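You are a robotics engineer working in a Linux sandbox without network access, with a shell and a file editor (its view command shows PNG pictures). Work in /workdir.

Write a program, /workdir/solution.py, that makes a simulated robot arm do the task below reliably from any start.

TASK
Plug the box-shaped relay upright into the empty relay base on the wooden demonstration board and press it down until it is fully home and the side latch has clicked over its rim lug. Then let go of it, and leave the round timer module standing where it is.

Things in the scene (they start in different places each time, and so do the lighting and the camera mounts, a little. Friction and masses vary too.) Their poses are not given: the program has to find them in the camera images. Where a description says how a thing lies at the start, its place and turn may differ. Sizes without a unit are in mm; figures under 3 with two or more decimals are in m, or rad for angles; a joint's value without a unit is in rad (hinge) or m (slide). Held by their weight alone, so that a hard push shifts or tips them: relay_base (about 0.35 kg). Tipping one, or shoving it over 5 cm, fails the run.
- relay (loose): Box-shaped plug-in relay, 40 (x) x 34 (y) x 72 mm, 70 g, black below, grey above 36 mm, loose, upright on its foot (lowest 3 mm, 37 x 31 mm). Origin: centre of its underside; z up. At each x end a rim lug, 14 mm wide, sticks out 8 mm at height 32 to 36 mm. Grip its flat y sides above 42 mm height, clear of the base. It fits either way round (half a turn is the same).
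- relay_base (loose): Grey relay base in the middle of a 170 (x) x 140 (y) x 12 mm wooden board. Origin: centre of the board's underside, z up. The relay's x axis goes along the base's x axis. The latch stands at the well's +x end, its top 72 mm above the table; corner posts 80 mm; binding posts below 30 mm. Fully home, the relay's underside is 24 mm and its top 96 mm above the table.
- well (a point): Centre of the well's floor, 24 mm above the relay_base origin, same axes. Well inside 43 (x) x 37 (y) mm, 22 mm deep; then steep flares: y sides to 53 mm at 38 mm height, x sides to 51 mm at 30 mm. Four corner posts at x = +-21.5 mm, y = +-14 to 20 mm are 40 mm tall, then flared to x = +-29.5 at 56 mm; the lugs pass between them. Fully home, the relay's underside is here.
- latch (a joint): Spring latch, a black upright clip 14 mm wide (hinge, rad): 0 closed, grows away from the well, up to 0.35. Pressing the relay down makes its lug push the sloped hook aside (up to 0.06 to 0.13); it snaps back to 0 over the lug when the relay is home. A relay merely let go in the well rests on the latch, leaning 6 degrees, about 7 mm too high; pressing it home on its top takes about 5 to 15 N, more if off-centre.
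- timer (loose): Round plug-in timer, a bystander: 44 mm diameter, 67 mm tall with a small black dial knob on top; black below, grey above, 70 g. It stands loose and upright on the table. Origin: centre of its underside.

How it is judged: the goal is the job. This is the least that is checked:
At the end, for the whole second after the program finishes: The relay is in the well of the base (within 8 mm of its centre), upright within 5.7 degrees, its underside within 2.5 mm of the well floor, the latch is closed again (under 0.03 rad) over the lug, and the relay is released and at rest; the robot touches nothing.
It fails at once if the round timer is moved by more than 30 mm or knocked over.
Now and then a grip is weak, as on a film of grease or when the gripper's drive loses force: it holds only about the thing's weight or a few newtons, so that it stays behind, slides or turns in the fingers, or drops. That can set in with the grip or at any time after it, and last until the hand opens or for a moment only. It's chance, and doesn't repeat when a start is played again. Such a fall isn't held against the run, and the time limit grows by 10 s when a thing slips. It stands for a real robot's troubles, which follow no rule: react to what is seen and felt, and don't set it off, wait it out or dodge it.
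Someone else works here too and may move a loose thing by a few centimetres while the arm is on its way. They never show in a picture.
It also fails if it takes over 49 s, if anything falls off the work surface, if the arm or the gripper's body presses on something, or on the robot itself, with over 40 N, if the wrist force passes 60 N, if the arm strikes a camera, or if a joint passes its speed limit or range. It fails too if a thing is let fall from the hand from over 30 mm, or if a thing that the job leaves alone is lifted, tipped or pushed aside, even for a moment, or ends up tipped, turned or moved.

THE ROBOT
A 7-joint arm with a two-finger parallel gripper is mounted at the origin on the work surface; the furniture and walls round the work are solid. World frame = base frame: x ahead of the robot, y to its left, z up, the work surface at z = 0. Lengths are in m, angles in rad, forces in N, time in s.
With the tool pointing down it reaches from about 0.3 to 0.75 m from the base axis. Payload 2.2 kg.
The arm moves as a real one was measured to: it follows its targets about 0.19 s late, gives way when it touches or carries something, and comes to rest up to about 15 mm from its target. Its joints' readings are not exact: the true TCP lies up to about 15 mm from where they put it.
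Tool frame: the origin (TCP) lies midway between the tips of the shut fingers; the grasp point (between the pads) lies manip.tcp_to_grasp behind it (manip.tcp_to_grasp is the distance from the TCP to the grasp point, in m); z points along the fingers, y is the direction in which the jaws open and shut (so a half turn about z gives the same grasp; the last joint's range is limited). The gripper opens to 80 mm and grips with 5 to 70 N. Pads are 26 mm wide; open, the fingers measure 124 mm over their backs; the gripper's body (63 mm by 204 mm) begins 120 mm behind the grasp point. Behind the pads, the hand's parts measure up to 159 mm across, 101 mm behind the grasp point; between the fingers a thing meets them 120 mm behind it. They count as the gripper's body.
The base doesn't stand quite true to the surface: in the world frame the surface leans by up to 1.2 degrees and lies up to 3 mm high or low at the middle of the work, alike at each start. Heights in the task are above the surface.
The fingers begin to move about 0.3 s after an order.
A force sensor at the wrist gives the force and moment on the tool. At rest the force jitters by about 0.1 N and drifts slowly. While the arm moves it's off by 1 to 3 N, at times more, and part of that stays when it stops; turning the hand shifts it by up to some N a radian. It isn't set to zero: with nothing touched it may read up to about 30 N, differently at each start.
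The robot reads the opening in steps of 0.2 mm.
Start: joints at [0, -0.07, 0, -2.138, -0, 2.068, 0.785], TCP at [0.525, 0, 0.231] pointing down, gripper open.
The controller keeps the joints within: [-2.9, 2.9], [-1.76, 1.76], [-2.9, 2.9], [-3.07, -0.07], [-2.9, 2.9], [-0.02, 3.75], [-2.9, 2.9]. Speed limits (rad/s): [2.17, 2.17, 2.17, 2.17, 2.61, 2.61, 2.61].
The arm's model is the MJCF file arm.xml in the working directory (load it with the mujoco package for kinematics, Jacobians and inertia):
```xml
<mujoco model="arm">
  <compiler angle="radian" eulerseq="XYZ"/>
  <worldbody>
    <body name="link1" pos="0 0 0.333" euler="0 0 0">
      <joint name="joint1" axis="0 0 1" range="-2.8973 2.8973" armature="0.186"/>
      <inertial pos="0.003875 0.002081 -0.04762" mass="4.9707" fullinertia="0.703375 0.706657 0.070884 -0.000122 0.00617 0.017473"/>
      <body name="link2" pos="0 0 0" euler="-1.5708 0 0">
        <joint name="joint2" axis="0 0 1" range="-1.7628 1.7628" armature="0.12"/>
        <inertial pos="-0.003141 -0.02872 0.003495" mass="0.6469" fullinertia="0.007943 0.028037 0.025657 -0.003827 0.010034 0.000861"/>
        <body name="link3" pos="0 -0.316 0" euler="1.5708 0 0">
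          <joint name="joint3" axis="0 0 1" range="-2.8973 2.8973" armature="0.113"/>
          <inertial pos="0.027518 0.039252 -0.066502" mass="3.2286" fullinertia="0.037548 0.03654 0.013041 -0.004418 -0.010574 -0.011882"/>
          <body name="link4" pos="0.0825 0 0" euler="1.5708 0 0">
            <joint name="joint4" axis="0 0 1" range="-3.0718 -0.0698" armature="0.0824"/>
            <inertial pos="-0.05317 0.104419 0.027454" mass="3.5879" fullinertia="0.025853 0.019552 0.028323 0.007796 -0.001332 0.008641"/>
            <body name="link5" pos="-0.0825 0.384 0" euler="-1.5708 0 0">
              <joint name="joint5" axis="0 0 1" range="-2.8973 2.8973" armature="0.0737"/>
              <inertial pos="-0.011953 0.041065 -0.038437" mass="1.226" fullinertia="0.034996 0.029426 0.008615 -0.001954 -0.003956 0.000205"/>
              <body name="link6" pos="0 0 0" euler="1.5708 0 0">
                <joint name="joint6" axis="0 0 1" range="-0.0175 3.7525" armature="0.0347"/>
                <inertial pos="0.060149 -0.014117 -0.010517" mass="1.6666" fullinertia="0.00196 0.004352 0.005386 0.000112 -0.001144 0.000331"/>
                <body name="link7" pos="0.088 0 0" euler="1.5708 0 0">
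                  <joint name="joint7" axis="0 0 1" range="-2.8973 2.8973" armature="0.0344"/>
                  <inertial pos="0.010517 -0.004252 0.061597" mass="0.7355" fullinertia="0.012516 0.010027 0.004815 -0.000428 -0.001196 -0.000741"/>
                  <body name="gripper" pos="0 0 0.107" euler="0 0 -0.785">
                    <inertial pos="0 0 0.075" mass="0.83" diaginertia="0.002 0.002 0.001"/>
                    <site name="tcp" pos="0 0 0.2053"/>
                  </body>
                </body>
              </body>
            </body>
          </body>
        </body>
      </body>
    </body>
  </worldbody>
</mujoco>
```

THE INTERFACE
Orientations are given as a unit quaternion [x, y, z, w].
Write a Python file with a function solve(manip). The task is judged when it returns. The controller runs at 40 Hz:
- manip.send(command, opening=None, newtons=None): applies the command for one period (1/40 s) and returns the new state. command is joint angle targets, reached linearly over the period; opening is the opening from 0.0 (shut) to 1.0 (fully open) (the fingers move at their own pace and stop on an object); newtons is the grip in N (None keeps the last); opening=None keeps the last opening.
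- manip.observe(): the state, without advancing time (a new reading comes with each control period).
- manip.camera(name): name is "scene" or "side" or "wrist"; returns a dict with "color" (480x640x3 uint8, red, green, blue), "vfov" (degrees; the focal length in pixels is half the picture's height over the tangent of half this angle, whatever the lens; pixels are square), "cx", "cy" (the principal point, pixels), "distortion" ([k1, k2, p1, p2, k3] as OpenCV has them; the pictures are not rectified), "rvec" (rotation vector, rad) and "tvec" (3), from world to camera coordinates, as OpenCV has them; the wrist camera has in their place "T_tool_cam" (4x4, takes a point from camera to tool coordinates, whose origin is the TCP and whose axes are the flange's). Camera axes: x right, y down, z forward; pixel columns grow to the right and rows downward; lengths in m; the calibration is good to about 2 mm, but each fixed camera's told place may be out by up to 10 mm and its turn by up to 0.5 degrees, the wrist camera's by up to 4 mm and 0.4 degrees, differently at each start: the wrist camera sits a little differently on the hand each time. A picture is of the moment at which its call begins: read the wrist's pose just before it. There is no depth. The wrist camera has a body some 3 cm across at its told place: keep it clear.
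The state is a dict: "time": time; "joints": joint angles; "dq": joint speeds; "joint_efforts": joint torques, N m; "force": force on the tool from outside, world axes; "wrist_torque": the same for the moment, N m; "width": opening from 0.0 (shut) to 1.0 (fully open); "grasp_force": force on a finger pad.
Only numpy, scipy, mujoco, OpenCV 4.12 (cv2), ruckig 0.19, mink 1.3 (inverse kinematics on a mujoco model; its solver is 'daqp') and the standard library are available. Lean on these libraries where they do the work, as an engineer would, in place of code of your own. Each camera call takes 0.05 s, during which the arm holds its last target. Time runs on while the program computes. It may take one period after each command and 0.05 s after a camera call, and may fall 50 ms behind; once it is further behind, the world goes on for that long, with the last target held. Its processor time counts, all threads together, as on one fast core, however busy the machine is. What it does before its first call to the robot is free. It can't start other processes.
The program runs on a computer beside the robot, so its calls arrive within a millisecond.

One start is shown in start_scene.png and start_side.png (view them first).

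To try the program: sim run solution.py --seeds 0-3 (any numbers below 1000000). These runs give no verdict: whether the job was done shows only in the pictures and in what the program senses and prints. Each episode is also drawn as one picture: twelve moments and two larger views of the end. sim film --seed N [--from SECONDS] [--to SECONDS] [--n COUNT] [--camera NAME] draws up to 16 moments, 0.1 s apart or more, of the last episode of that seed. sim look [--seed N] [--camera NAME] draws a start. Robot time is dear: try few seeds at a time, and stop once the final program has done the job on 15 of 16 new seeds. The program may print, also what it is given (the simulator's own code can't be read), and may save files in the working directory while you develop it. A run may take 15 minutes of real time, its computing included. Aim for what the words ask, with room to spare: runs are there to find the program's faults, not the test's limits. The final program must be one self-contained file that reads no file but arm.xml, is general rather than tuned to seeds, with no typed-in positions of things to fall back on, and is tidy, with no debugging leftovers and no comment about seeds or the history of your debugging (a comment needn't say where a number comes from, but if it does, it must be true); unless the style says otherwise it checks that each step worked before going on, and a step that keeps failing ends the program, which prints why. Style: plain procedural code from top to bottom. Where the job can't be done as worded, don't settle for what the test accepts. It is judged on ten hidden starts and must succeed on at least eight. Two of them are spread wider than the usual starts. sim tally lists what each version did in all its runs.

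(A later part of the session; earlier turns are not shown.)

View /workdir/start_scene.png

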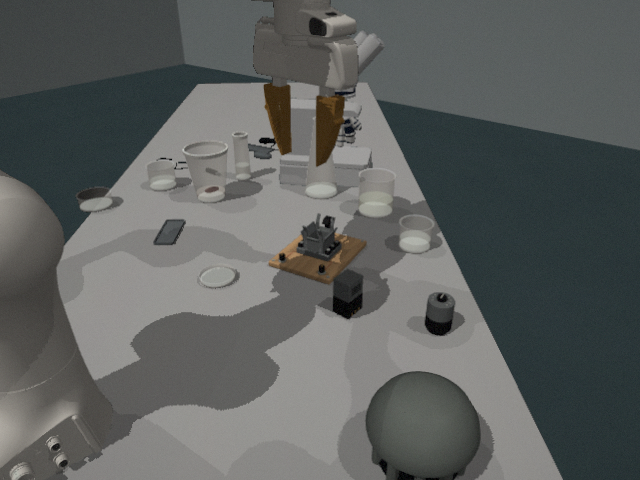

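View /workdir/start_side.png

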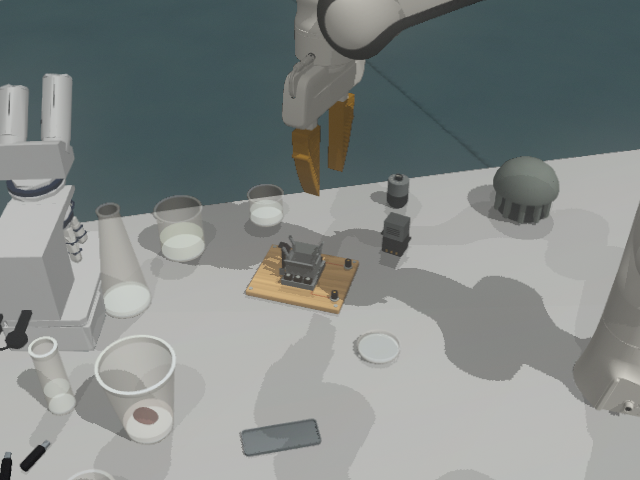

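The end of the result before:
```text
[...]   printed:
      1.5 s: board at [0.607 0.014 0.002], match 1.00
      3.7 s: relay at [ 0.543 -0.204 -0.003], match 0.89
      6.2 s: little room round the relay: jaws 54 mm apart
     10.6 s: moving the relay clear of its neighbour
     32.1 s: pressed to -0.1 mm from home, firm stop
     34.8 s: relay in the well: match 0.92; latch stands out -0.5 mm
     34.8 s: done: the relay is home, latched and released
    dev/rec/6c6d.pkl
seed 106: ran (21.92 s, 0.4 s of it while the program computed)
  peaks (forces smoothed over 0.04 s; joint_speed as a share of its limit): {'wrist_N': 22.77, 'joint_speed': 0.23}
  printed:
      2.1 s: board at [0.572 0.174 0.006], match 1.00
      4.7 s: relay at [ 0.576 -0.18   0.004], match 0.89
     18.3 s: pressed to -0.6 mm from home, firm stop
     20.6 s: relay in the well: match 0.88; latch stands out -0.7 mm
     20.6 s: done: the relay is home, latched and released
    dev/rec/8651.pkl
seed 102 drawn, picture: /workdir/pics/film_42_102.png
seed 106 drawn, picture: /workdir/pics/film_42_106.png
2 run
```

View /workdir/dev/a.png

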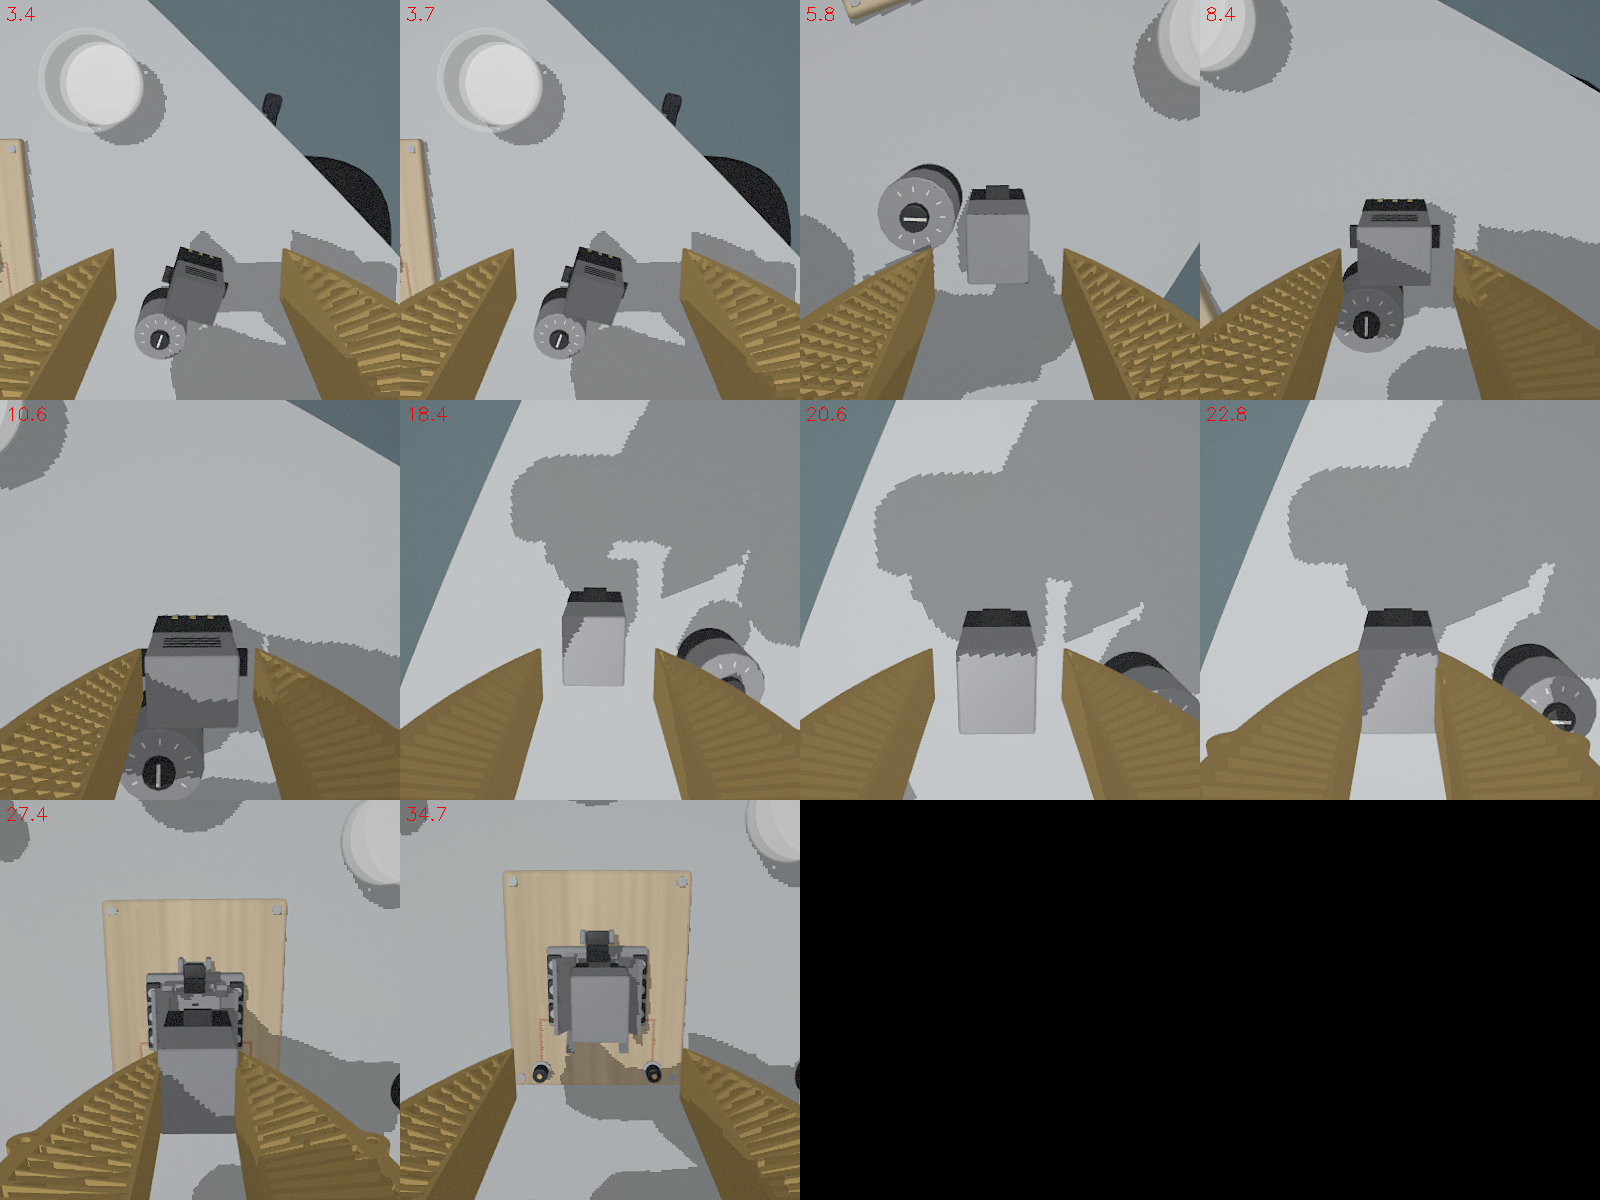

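```bash
cd /workdir; sim film --seed 102 --from 2.6 --to 35 --n 2 --camera side; md5sum solution.py; sim run solution.py --seeds 200-207
```

```text
picture: /workdir/pics/part_2_102.png
a0a68cb6141279f0657f72574f87e7a7  solution.py
seed 200: ran (33.48 s, 0.33 s of it while the program computed)
  peaks (forces smoothed over 0.04 s; joint_speed as a share of its limit): {'wrist_N': 24.69, 'joint_speed': 0.24}
  printed:
      2.2 s: board at [0.557 0.191 0.005], match 1.00
      4.4 s: relay at [ 0.409 -0.146 -0.005], match 1.00
     18.0 s: pressed to 4.4 mm from home, firm stop
     20.7 s: relay in the well: match 0.93; latch stands out -0.2 mm
     30.3 s: pressed to 0.2 mm from home, firm stop
     32.2 s: relay in the well: match 0.92; latch stands out -0.2 mm
     32.2 s: done: the relay is home, latched and released
seed 201: ran (24.3 s, 0.38 s of it while the program computed)
  peaks (forces smoothed over 0.04 s; joint_speed as a share of its limit): {'wrist_N': 22.73, 'joint_speed': 0.45}
  printed:
      2.1 s: board at [0.616 0.192 0.007], match 1.00
      4.9 s: relay at [ 0.403 -0.206 -0.006], match 0.97
     20.3 s: pressed to -0.5 mm from home, firm stop
     23.0 s: relay in the well: match 0.88; latch stands out -0.2 mm
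     23.0 s: done: the relay is home, latched and released
seed 202: ran (21.04 s, 0.39 s of it while the program computed)
  peaks (forces smoothed over 0.04 s; joint_speed as a share of its limit): {'wrist_N': 21.98, 'joint_speed': 0.28}
  printed:
      1.6 s: board at [0.629 0.017 0.003], match 1.00
      4.1 s: relay at [ 0.381 -0.29  -0.007], match 0.93
     17.4 s: pressed to -0.3 mm from home, firm stop
     19.7 s: relay in the well: match 0.88; latch stands out -0.2 mm
     19.7 s: done: the relay is home, latched and released
seed 203: ran (33.93 s, 0.38 s of it while the program computed)
  peaks (forces smoothed over 0.04 s; joint_speed as a share of its limit): {'wrist_N': 22.26, 'joint_speed': 0.44}; upsets: ['relay was moved 23 mm at 3.0 s']
  printed:
      1.6 s: board at [0.596 0.038 0.003], match 1.00
      4.0 s: relay at [ 0.462 -0.213 -0.005], match 0.95
     18.8 s: pressed to -3.6 mm from home, firm stop
     21.5 s: relay in the well: match 0.92; latch stands out 2.0 mm
     30.7 s: pressed to -0.8 mm from home, firm stop
     32.6 s: relay in the well: match 0.98; latch stands out -0.5 mm
     32.6 s: done: the relay is home, latched and released
seed 204: ran (23.11 s, 0.41 s of it while the program computed)
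  peaks (forces smoothed over 0.04 s; joint_speed as a share of its limit): {'wrist_N': 22.42, 'joint_speed': 0.26}
  printed:
      2.2 s: board at [0.647 0.201 0.007], match 1.00
      5.0 s: relay at [ 0.462 -0.23  -0.004], match 1.00
     19.1 s: pressed to 0.0 mm from home, firm stop
     21.8 s: relay in the well: match 0.83; latch stands out -0.7 mm
     21.8 s: done: the relay is home, latched and released
seed 205: ran (23.3 s, 0.33 s of it while the program computed)
  peaks (forces smoothed over 0.04 s; joint_speed as a share of its limit): {'wrist_N': 22.39, 'joint_speed': 0.38}; upsets: ['relay was moved 21 mm at 2.8 s']
  printed:
      1.7 s: board at [0.621 0.041 0.005], match 1.00
      4.1 s: relay at [ 0.466 -0.238 -0.006], match 0.92
      5.7 s: little room round the relay: jaws 62 mm apart
     19.7 s: pressed to -0.8 mm from home, firm stop
     22.0 s: relay in the well: match 0.94; latch stands out -0.7 mm
     22.0 s: done: the relay is home, latched and released
seed 206: ran (22.59 s, 0.39 s of it while the program computed)
  peaks (forces smoothed over 0.04 s; joint_speed as a share of its limit): {'wrist_N': 22.58, 'joint_speed': 0.32}; upsets: ['relay was moved 22 mm at 3.7 s']
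  printed:
      2.0 s: board at [0.543 0.127 0.003], match 1.00
      4.7 s: relay at [ 0.558 -0.246 -0.003], match 0.81
     18.6 s: pressed to -0.5 mm from home, firm stop
     21.3 s: relay in the well: match 0.90; latch stands out -0.5 mm
     21.3 s: done: the relay is home, latched and released
seed 207: ran (22.75 s, 0.47 s of it while the program computed)
  peaks (forces smoothed over 0.04 s; joint_speed as a share of its limit): {'wrist_N': 22.54, 'joint_speed': 0.34}; upsets: ['relay was moved 16 mm at 2.8 s']
  printed:
      1.8 s: board at [0.596 0.076 0.004], match 1.00
      4.0 s: relay at [ 0.391 -0.215 -0.006], match 0.98
     18.8 s: pressed to -0.2 mm from home, firm stop
     21.4 s: relay in the well: match 0.93; latch stands out 0.0 mm
     21.4 s: done: the relay is home, latched and released
seed 200 drawn, picture: /workdir/pics/film_50_200.png
seed 201 drawn, picture: /workdir/pics/film_50_201.png
seed 202 drawn, picture: /workdir/pics/film_50_202.png
seed 203 drawn, picture: /workdir/pics/film_50_203.png
seed 204 drawn, picture: /workdir/pics/film_50_204.png
seed 205 drawn, picture: /workdir/pics/film_50_205.png
seed 206 drawn, picture: /workdir/pics/film_50_206.png
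seed 207 drawn, picture: /workdir/pics/film_50_207.png
8 run
```

View /workdir/pics/part_2_102.png

```bash
cd /workdir; sim film --seed 200 --from 9 --to 18.2 --n 12 --camera wrist; sim film --seed 203 --from 15 --to 19.2 --n 12 --camera wrist; python -c "
import cv2,numpy as np,glob
cv2.imwrite('dev/a.png',np.vstack([cv2.imread(glob.glob(f'pics/part_*_{s}.png')[0]) for s in (200,203)]))"; sim run solution.py --seeds 208-215
```

View /workdir/dev/a.png

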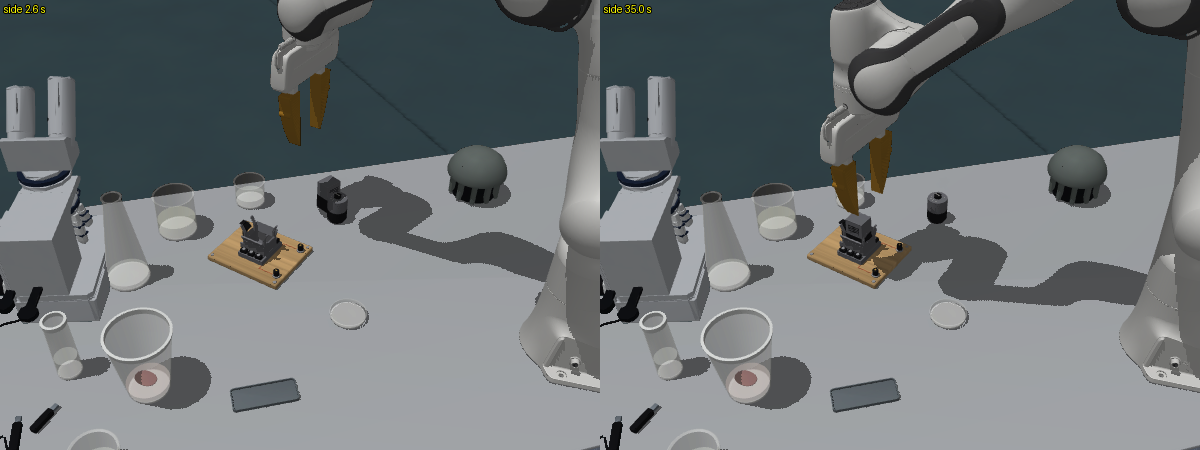

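```text
picture: /workdir/pics/part_3_200.png
picture: /workdir/pics/part_4_203.png
seed 208: ran (21.77 s, 0.44 s of it while the program computed)
  peaks (forces smoothed over 0.04 s; joint_speed as a share of its limit): {'wrist_N': 25.37, 'joint_speed': 0.27}
  printed:
      1.9 s: board at [0.656 0.056 0.005], match 1.00
      4.2 s: relay at [ 0.506 -0.206  0.002], match 0.94
     17.8 s: pressed to -1.0 mm from home, firm stop
     20.5 s: relay in the well: match 0.63; latch stands out -0.5 mm
     20.5 s: done: the relay is home, latched and released
seed 209: ran (25.01 s, 0.38 s of it while the program computed)
  peaks (forces smoothed over 0.04 s; joint_speed as a share of its limit): {'wrist_N': 23.07, 'joint_speed': 0.34}
  printed:
      2.2 s: board at [0.646 0.228 0.008], match 1.00
      5.7 s: relay at [ 0.462 -0.397 -0.007], match 0.95
     21.4 s: pressed to -0.8 mm from home, firm stop
     23.7 s: relay in the well: match 0.94; latch stands out -0.5 mm
     23.7 s: done: the relay is home, latched and released
seed 210: ran (29.17 s, 0.47 s of it while the program computed)
  peaks (forces smoothed over 0.04 s; joint_speed as a share of its limit): {'wrist_N': 22.25, 'joint_speed': 0.3}; upsets: ['relay was moved 23 mm at 3.2 s']
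  printed:
      1.8 s: board at [0.573 0.067 0.002], match 1.00
      4.5 s: relay at [ 0.538 -0.334 -0.007], match 0.94
      9.7 s: the grip did not hold
     25.2 s: pressed to 0.1 mm from home, firm stop
     27.9 s: relay in the well: match 0.89; latch stands out -0.7 mm
     27.9 s: done: the relay is home, latched and released
seed 211: ran (26.28 s, 0.78 s of it while the program computed)
  peaks (forces smoothed over 0.04 s; joint_speed as a share of its limit): {'wrist_N': 22.04, 'joint_speed': 0.28}; upsets: ['relay was moved 22 mm at 8.8 s']
  printed:
      2.2 s: board at [0.632 0.222 0.008], match 1.00
      9.8 s: relay at [0.566 0.008 0.004], match 1.00
     22.6 s: pressed to -0.9 mm from home, firm stop
     25.0 s: relay in the well: match 0.93; latch stands out -0.2 mm
     25.0 s: done: the relay is home, latched and released
seed 212: ran (24.22 s, 0.57 s of it while the program computed)
  peaks (forces smoothed over 0.04 s; joint_speed as a share of its limit): {'wrist_N': 22.37, 'joint_speed': 0.32}
  printed:
      1.6 s: board at [0.588 0.032 0.002], match 1.00
      7.1 s: relay at [ 0.47  -0.216 -0.006], match 0.95
     20.2 s: pressed to -0.9 mm from home, firm stop
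     22.9 s: relay in the well: match 0.76; latch stands out 0.0 mm
     22.9 s: done: the relay is home, latched and released
seed 213: ran (25.68 s, 0.61 s of it while the program computed)
  peaks (forces smoothed over 0.04 s; joint_speed as a share of its limit): {'wrist_N': 22.58, 'joint_speed': 0.42}
  printed:
      2.2 s: board at [0.547 0.203 0.006], match 1.00
      6.9 s: relay at [ 0.449 -0.169 -0.004], match 0.95
     21.7 s: pressed to 0.6 mm from home, firm stop
     24.4 s: relay in the well: match 0.70; latch stands out -0.7 mm
     24.4 s: done: the relay is home, latched and released
seed 214: ran (22.95 s, 0.4 s of it while the program computed)
  peaks (forces smoothed over 0.04 s; joint_speed as a share of its limit): {'wrist_N': 22.69, 'joint_speed': 0.31}; upsets: ['relay was moved 24 mm at 3.5 s']
  printed:
      2.1 s: board at [0.593 0.191 0.006], match 1.00
      4.8 s: relay at [ 0.453 -0.241 -0.005], match 0.90
     18.9 s: pressed to -0.4 mm from home, firm stop
     21.6 s: relay in the well: match 0.87; latch stands out -0.2 mm
     21.6 s: done: the relay is home, latched and released
seed 215: ran (26.47 s, 0.89 s of it while the program computed)
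  peaks (forces smoothed over 0.04 s; joint_speed as a share of its limit): {'wrist_N': 22.27, 'joint_speed': 0.41}; upsets: ['relay was moved 25 mm at 3.4 s']
  printed:
      2.1 s: board at [0.663 0.135 0.006], match 1.00
      6.9 s: relay at [ 0.589 -0.259 -0.003], match 0.98
     22.5 s: pressed to -0.5 mm from home, firm stop
     25.2 s: relay in the well: match 0.88; latch stands out -0.5 mm
     25.2 s: done: the relay is home, latched and released
seed 208 drawn, picture: /workdir/pics/film_58_208.png
seed 209 drawn, picture: /workdir/pics/film_58_209.png
seed 210 drawn, picture: /workdir/pics/film_58_210.png
seed 211 drawn, picture: /workdir/pics/film_58_211.png
seed 212 drawn, picture: /workdir/pics/film_58_212.png
seed 213 drawn, picture: /workdir/pics/film_58_213.png
seed 214 drawn, picture: /workdir/pics/film_58_214.png
seed 215 drawn, picture: /workdir/pics/film_58_215.png
8 run
```

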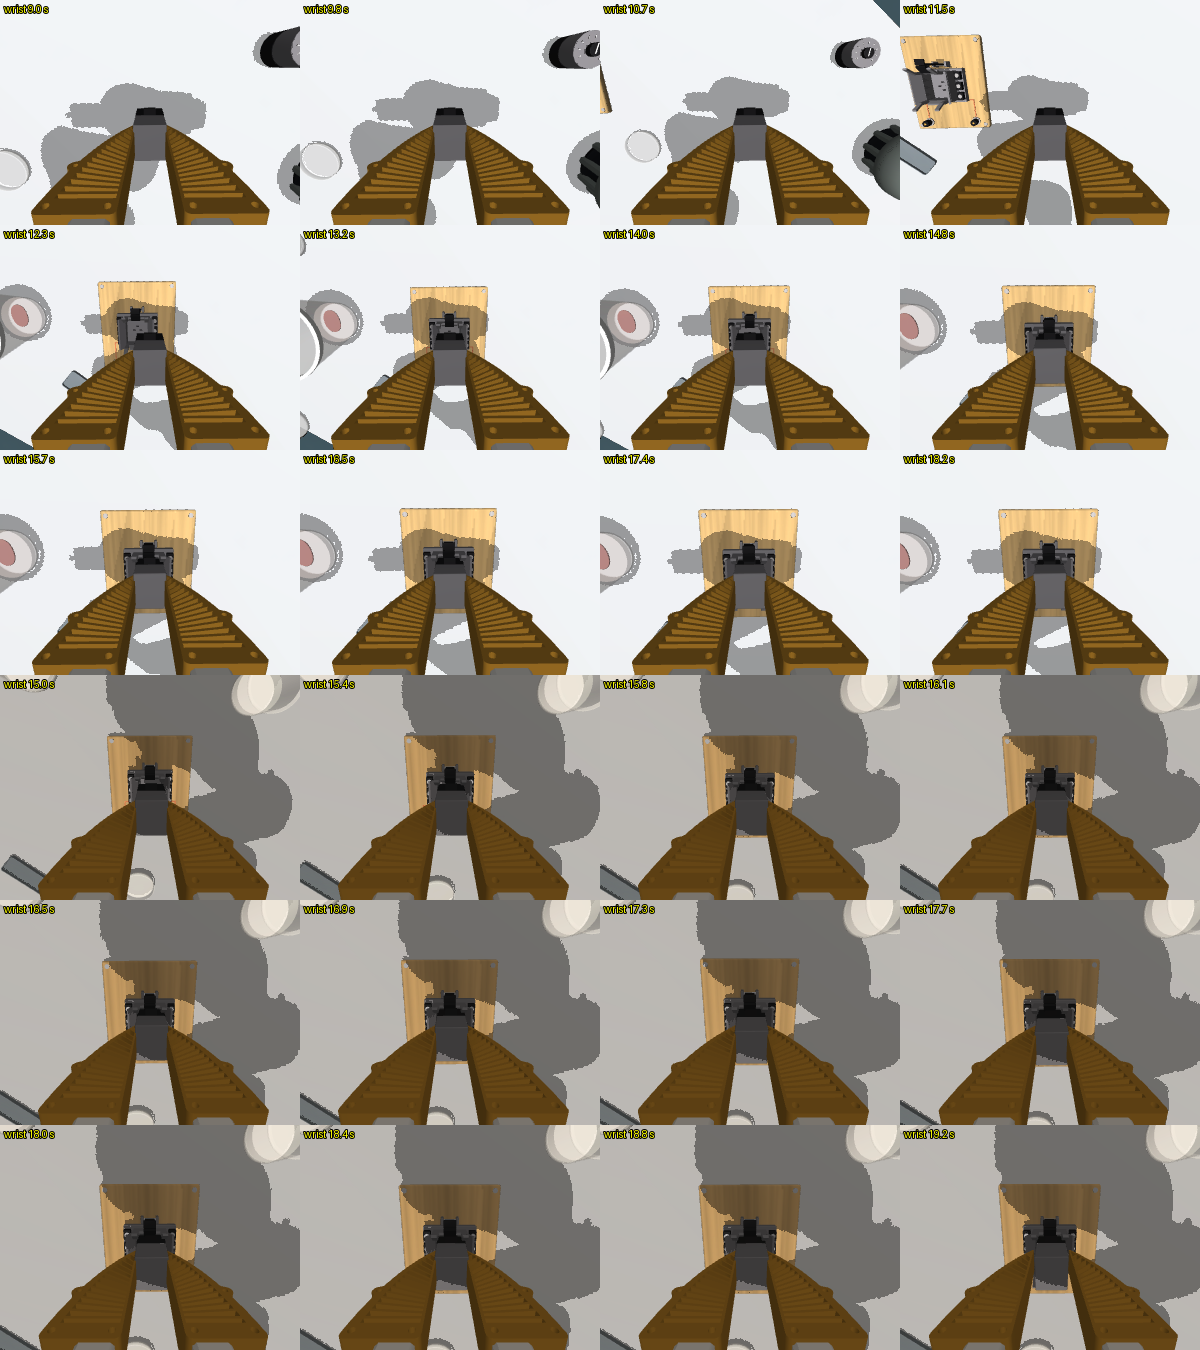

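```bash
cd /workdir; python - <<'E'
import cv2,glob,numpy as np
T=[]
for s in range(200,216):
    im=cv2.imread(glob.glob(f'pics/film_*_{s}.png')[0])
    a=im[70:170,100:240];b=im[520:620,1000:1140]
    t=np.hstack([cv2.resize(np.vstack([a,b]),(210,300)),cv2.resize(im[830:1070,740:1080],(425,300))]);cv2.putText(t,str(s),(215,20),0,.7,(0,0,255),2);T.append(t)
T+=[T[0]*0]*2
cv2.imwrite('dev/a.png',np.vstack([np.hstack(T[i:i+3]) for i in range(0,18,3)]))
E
md5sum solution.py; grep -niE 'seed|debug|pickle|open\(|dev/' solution.py; wc -l solution.py; sim tally
```

View /workdir/dev/a.png

```text
a0a68cb6141279f0657f72574f87e7a7  solution.py
923 solution.py
versions 1-2: 2 runs
version 3, dev/run.py: 1 runs, on seeds 0; peak wrist force 20 N, highest fall 0 mm, largest shift of a thing to be left alone 0 mm
version 4, dev/run.py: 4 runs, on seeds 1-4; peak wrist force 26 N, highest fall 0 mm, largest shift of a thing to be left alone 0 mm
version 5, dev/run.py: 6 runs, on seeds 2,5-9; peak wrist force 27 N, highest fall 0 mm, largest shift of a thing to be left alone 0 mm
version 6, dev/fault.py: 4 runs, on seeds 5-8; peak wrist force 23 N, highest fall 65 mm, largest shift of a thing to be left alone 18 mm
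version 7, dev/fault.py: 4 runs, on seeds 5-8; peak wrist force 22 N, highest fall 83 mm, largest shift of a thing to be left alone 0 mm
version 8, dev/fault.py: 3 runs, on seeds 1,5-6; peak wrist force 22 N, highest fall 73 mm, largest shift of a thing to be left alone 0 mm
version 9, dev/fault.py: 3 runs, on seeds 5-7; peak wrist force 22 N, highest fall 80 mm, largest shift of a thing to be left alone 0 mm
version 10, dev/fault.py: 2 runs, on seeds 7,9; peak wrist force 23 N, highest fall 15 mm, largest shift of a thing to be left alone 0 mm
version 11, solution.py: 8 runs, on seeds 100-107; peak wrist force 23 N, highest fall 0 mm, largest shift of a thing to be left alone 2 mm
version 12, dev/short.py: 3 runs, on seeds 102-103,106; peak wrist force 10 N, highest fall 0 mm, largest shift of a thing to be left alone 0 mm
version 13, dev/run.py: 2 runs, on seeds 102,106; peak wrist force 23 N, highest fall 0 mm, largest shift of a thing to be left alone 0 mm
version 14, solution.py as it stands: 16 runs, on seeds 200-215; peak wrist force 25 N, highest fall 0 mm, largest shift of a thing to be left alone 0 mm
```

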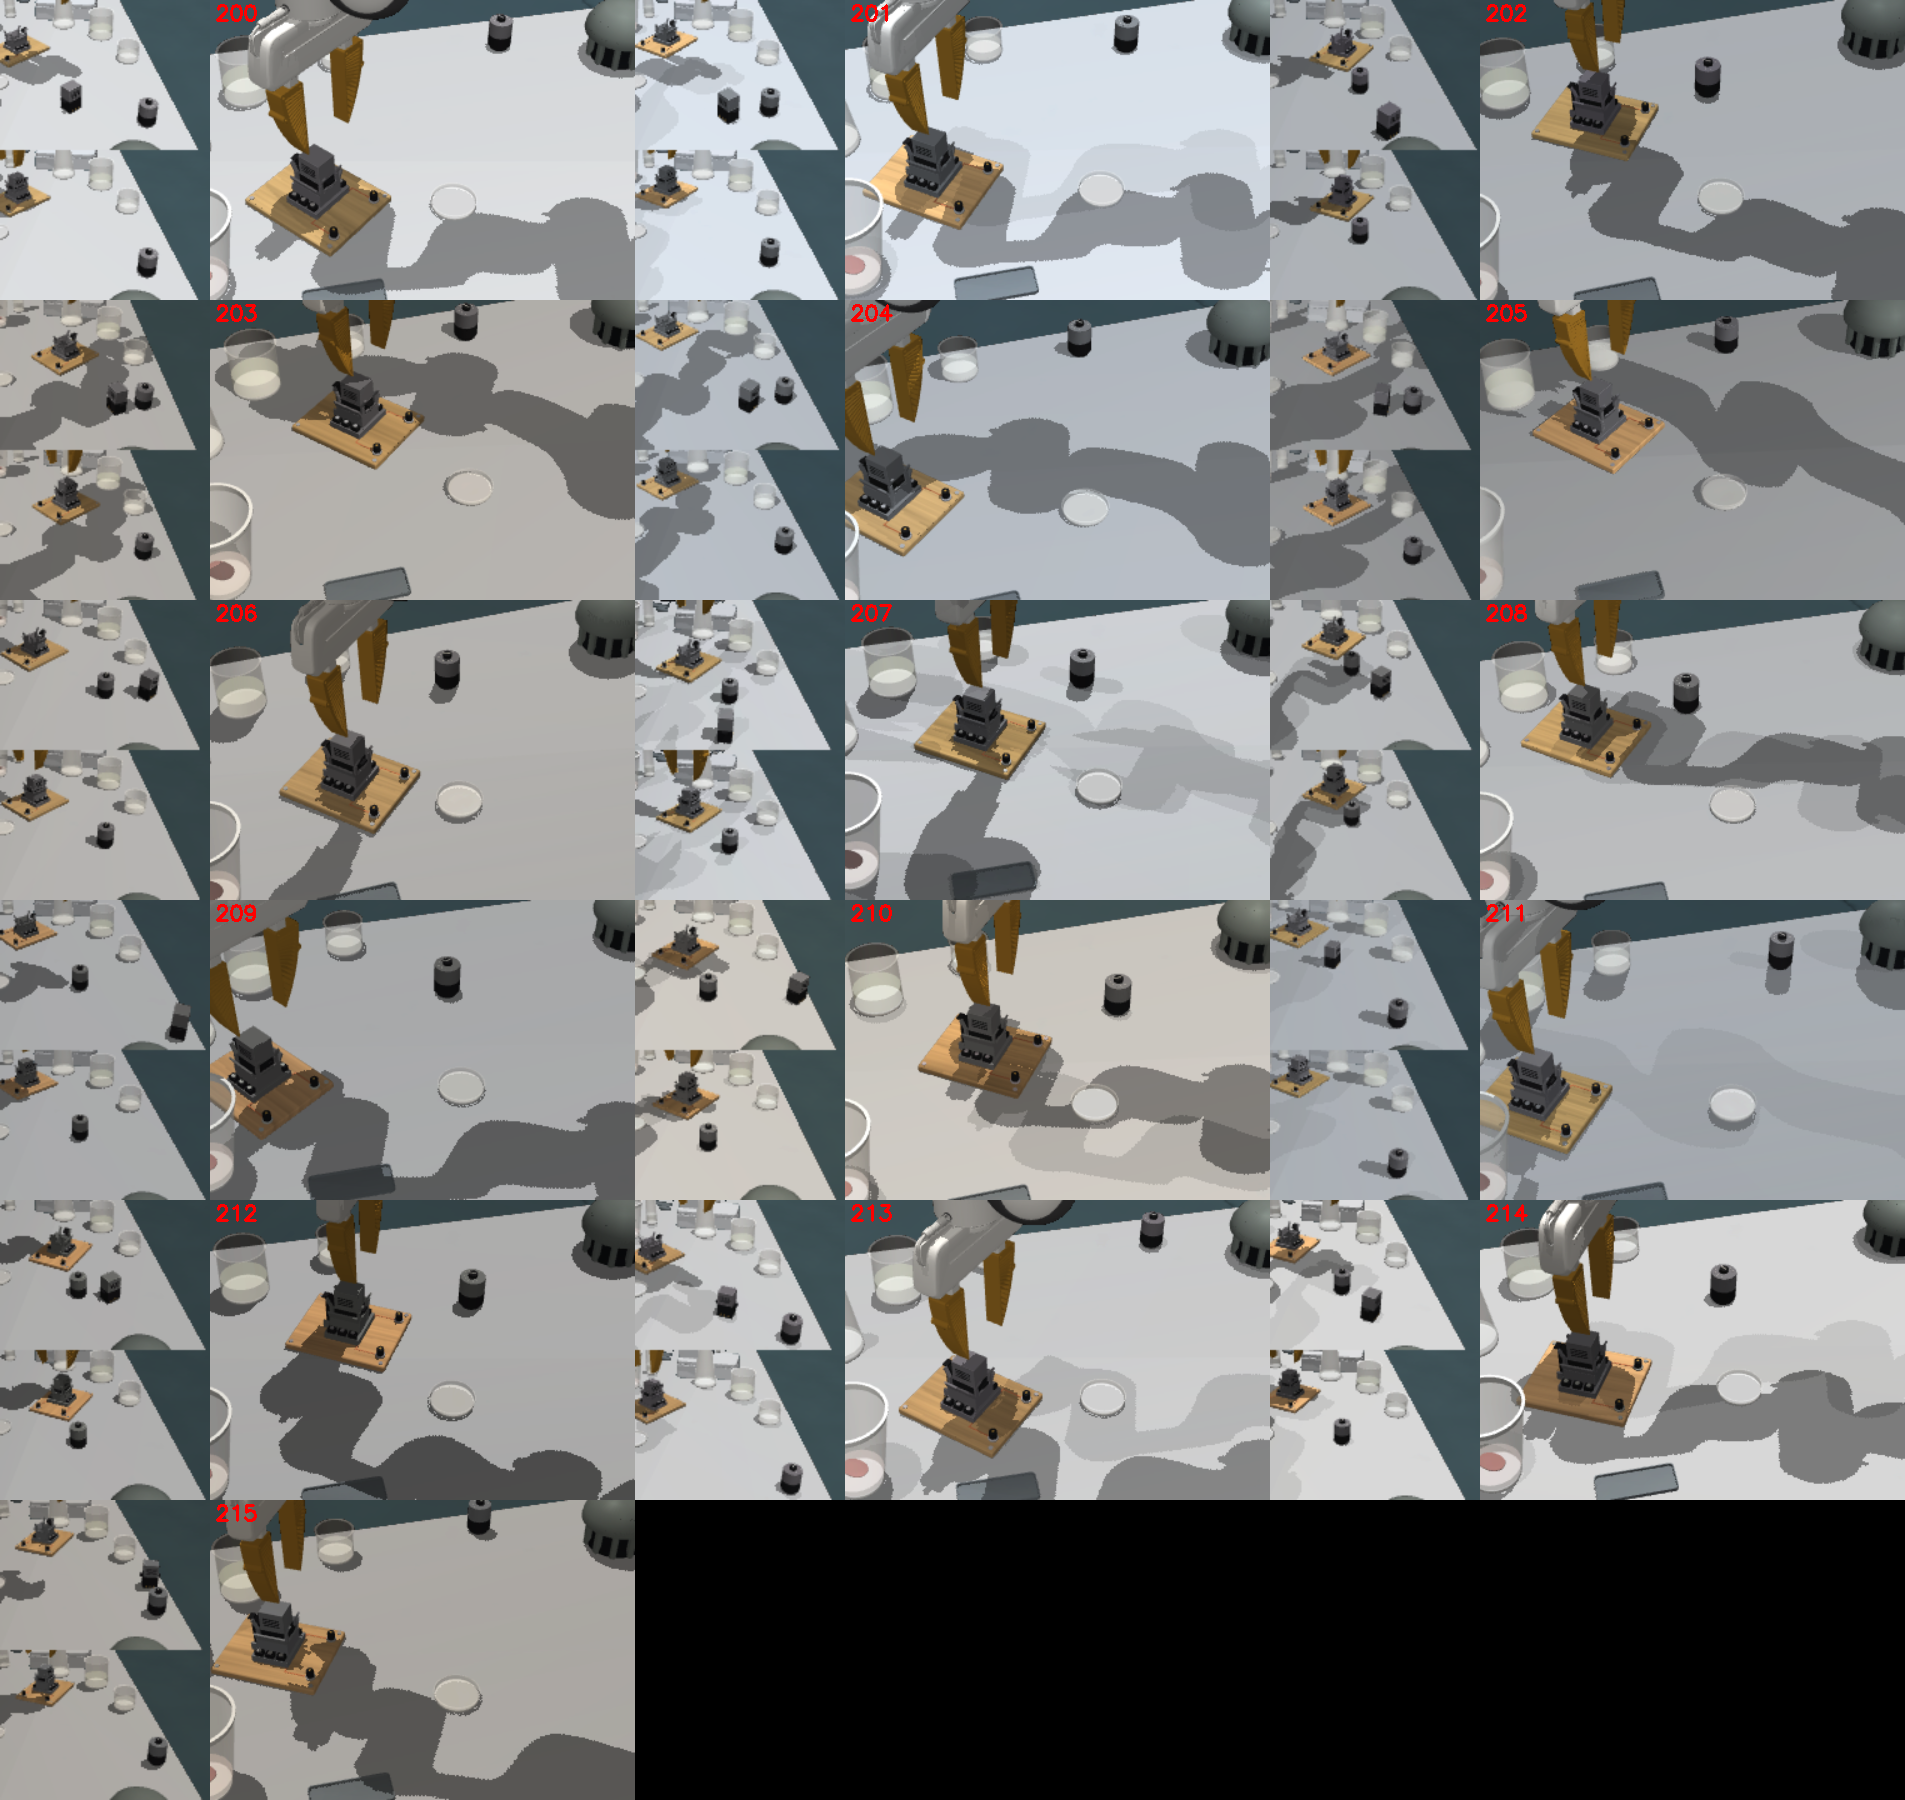

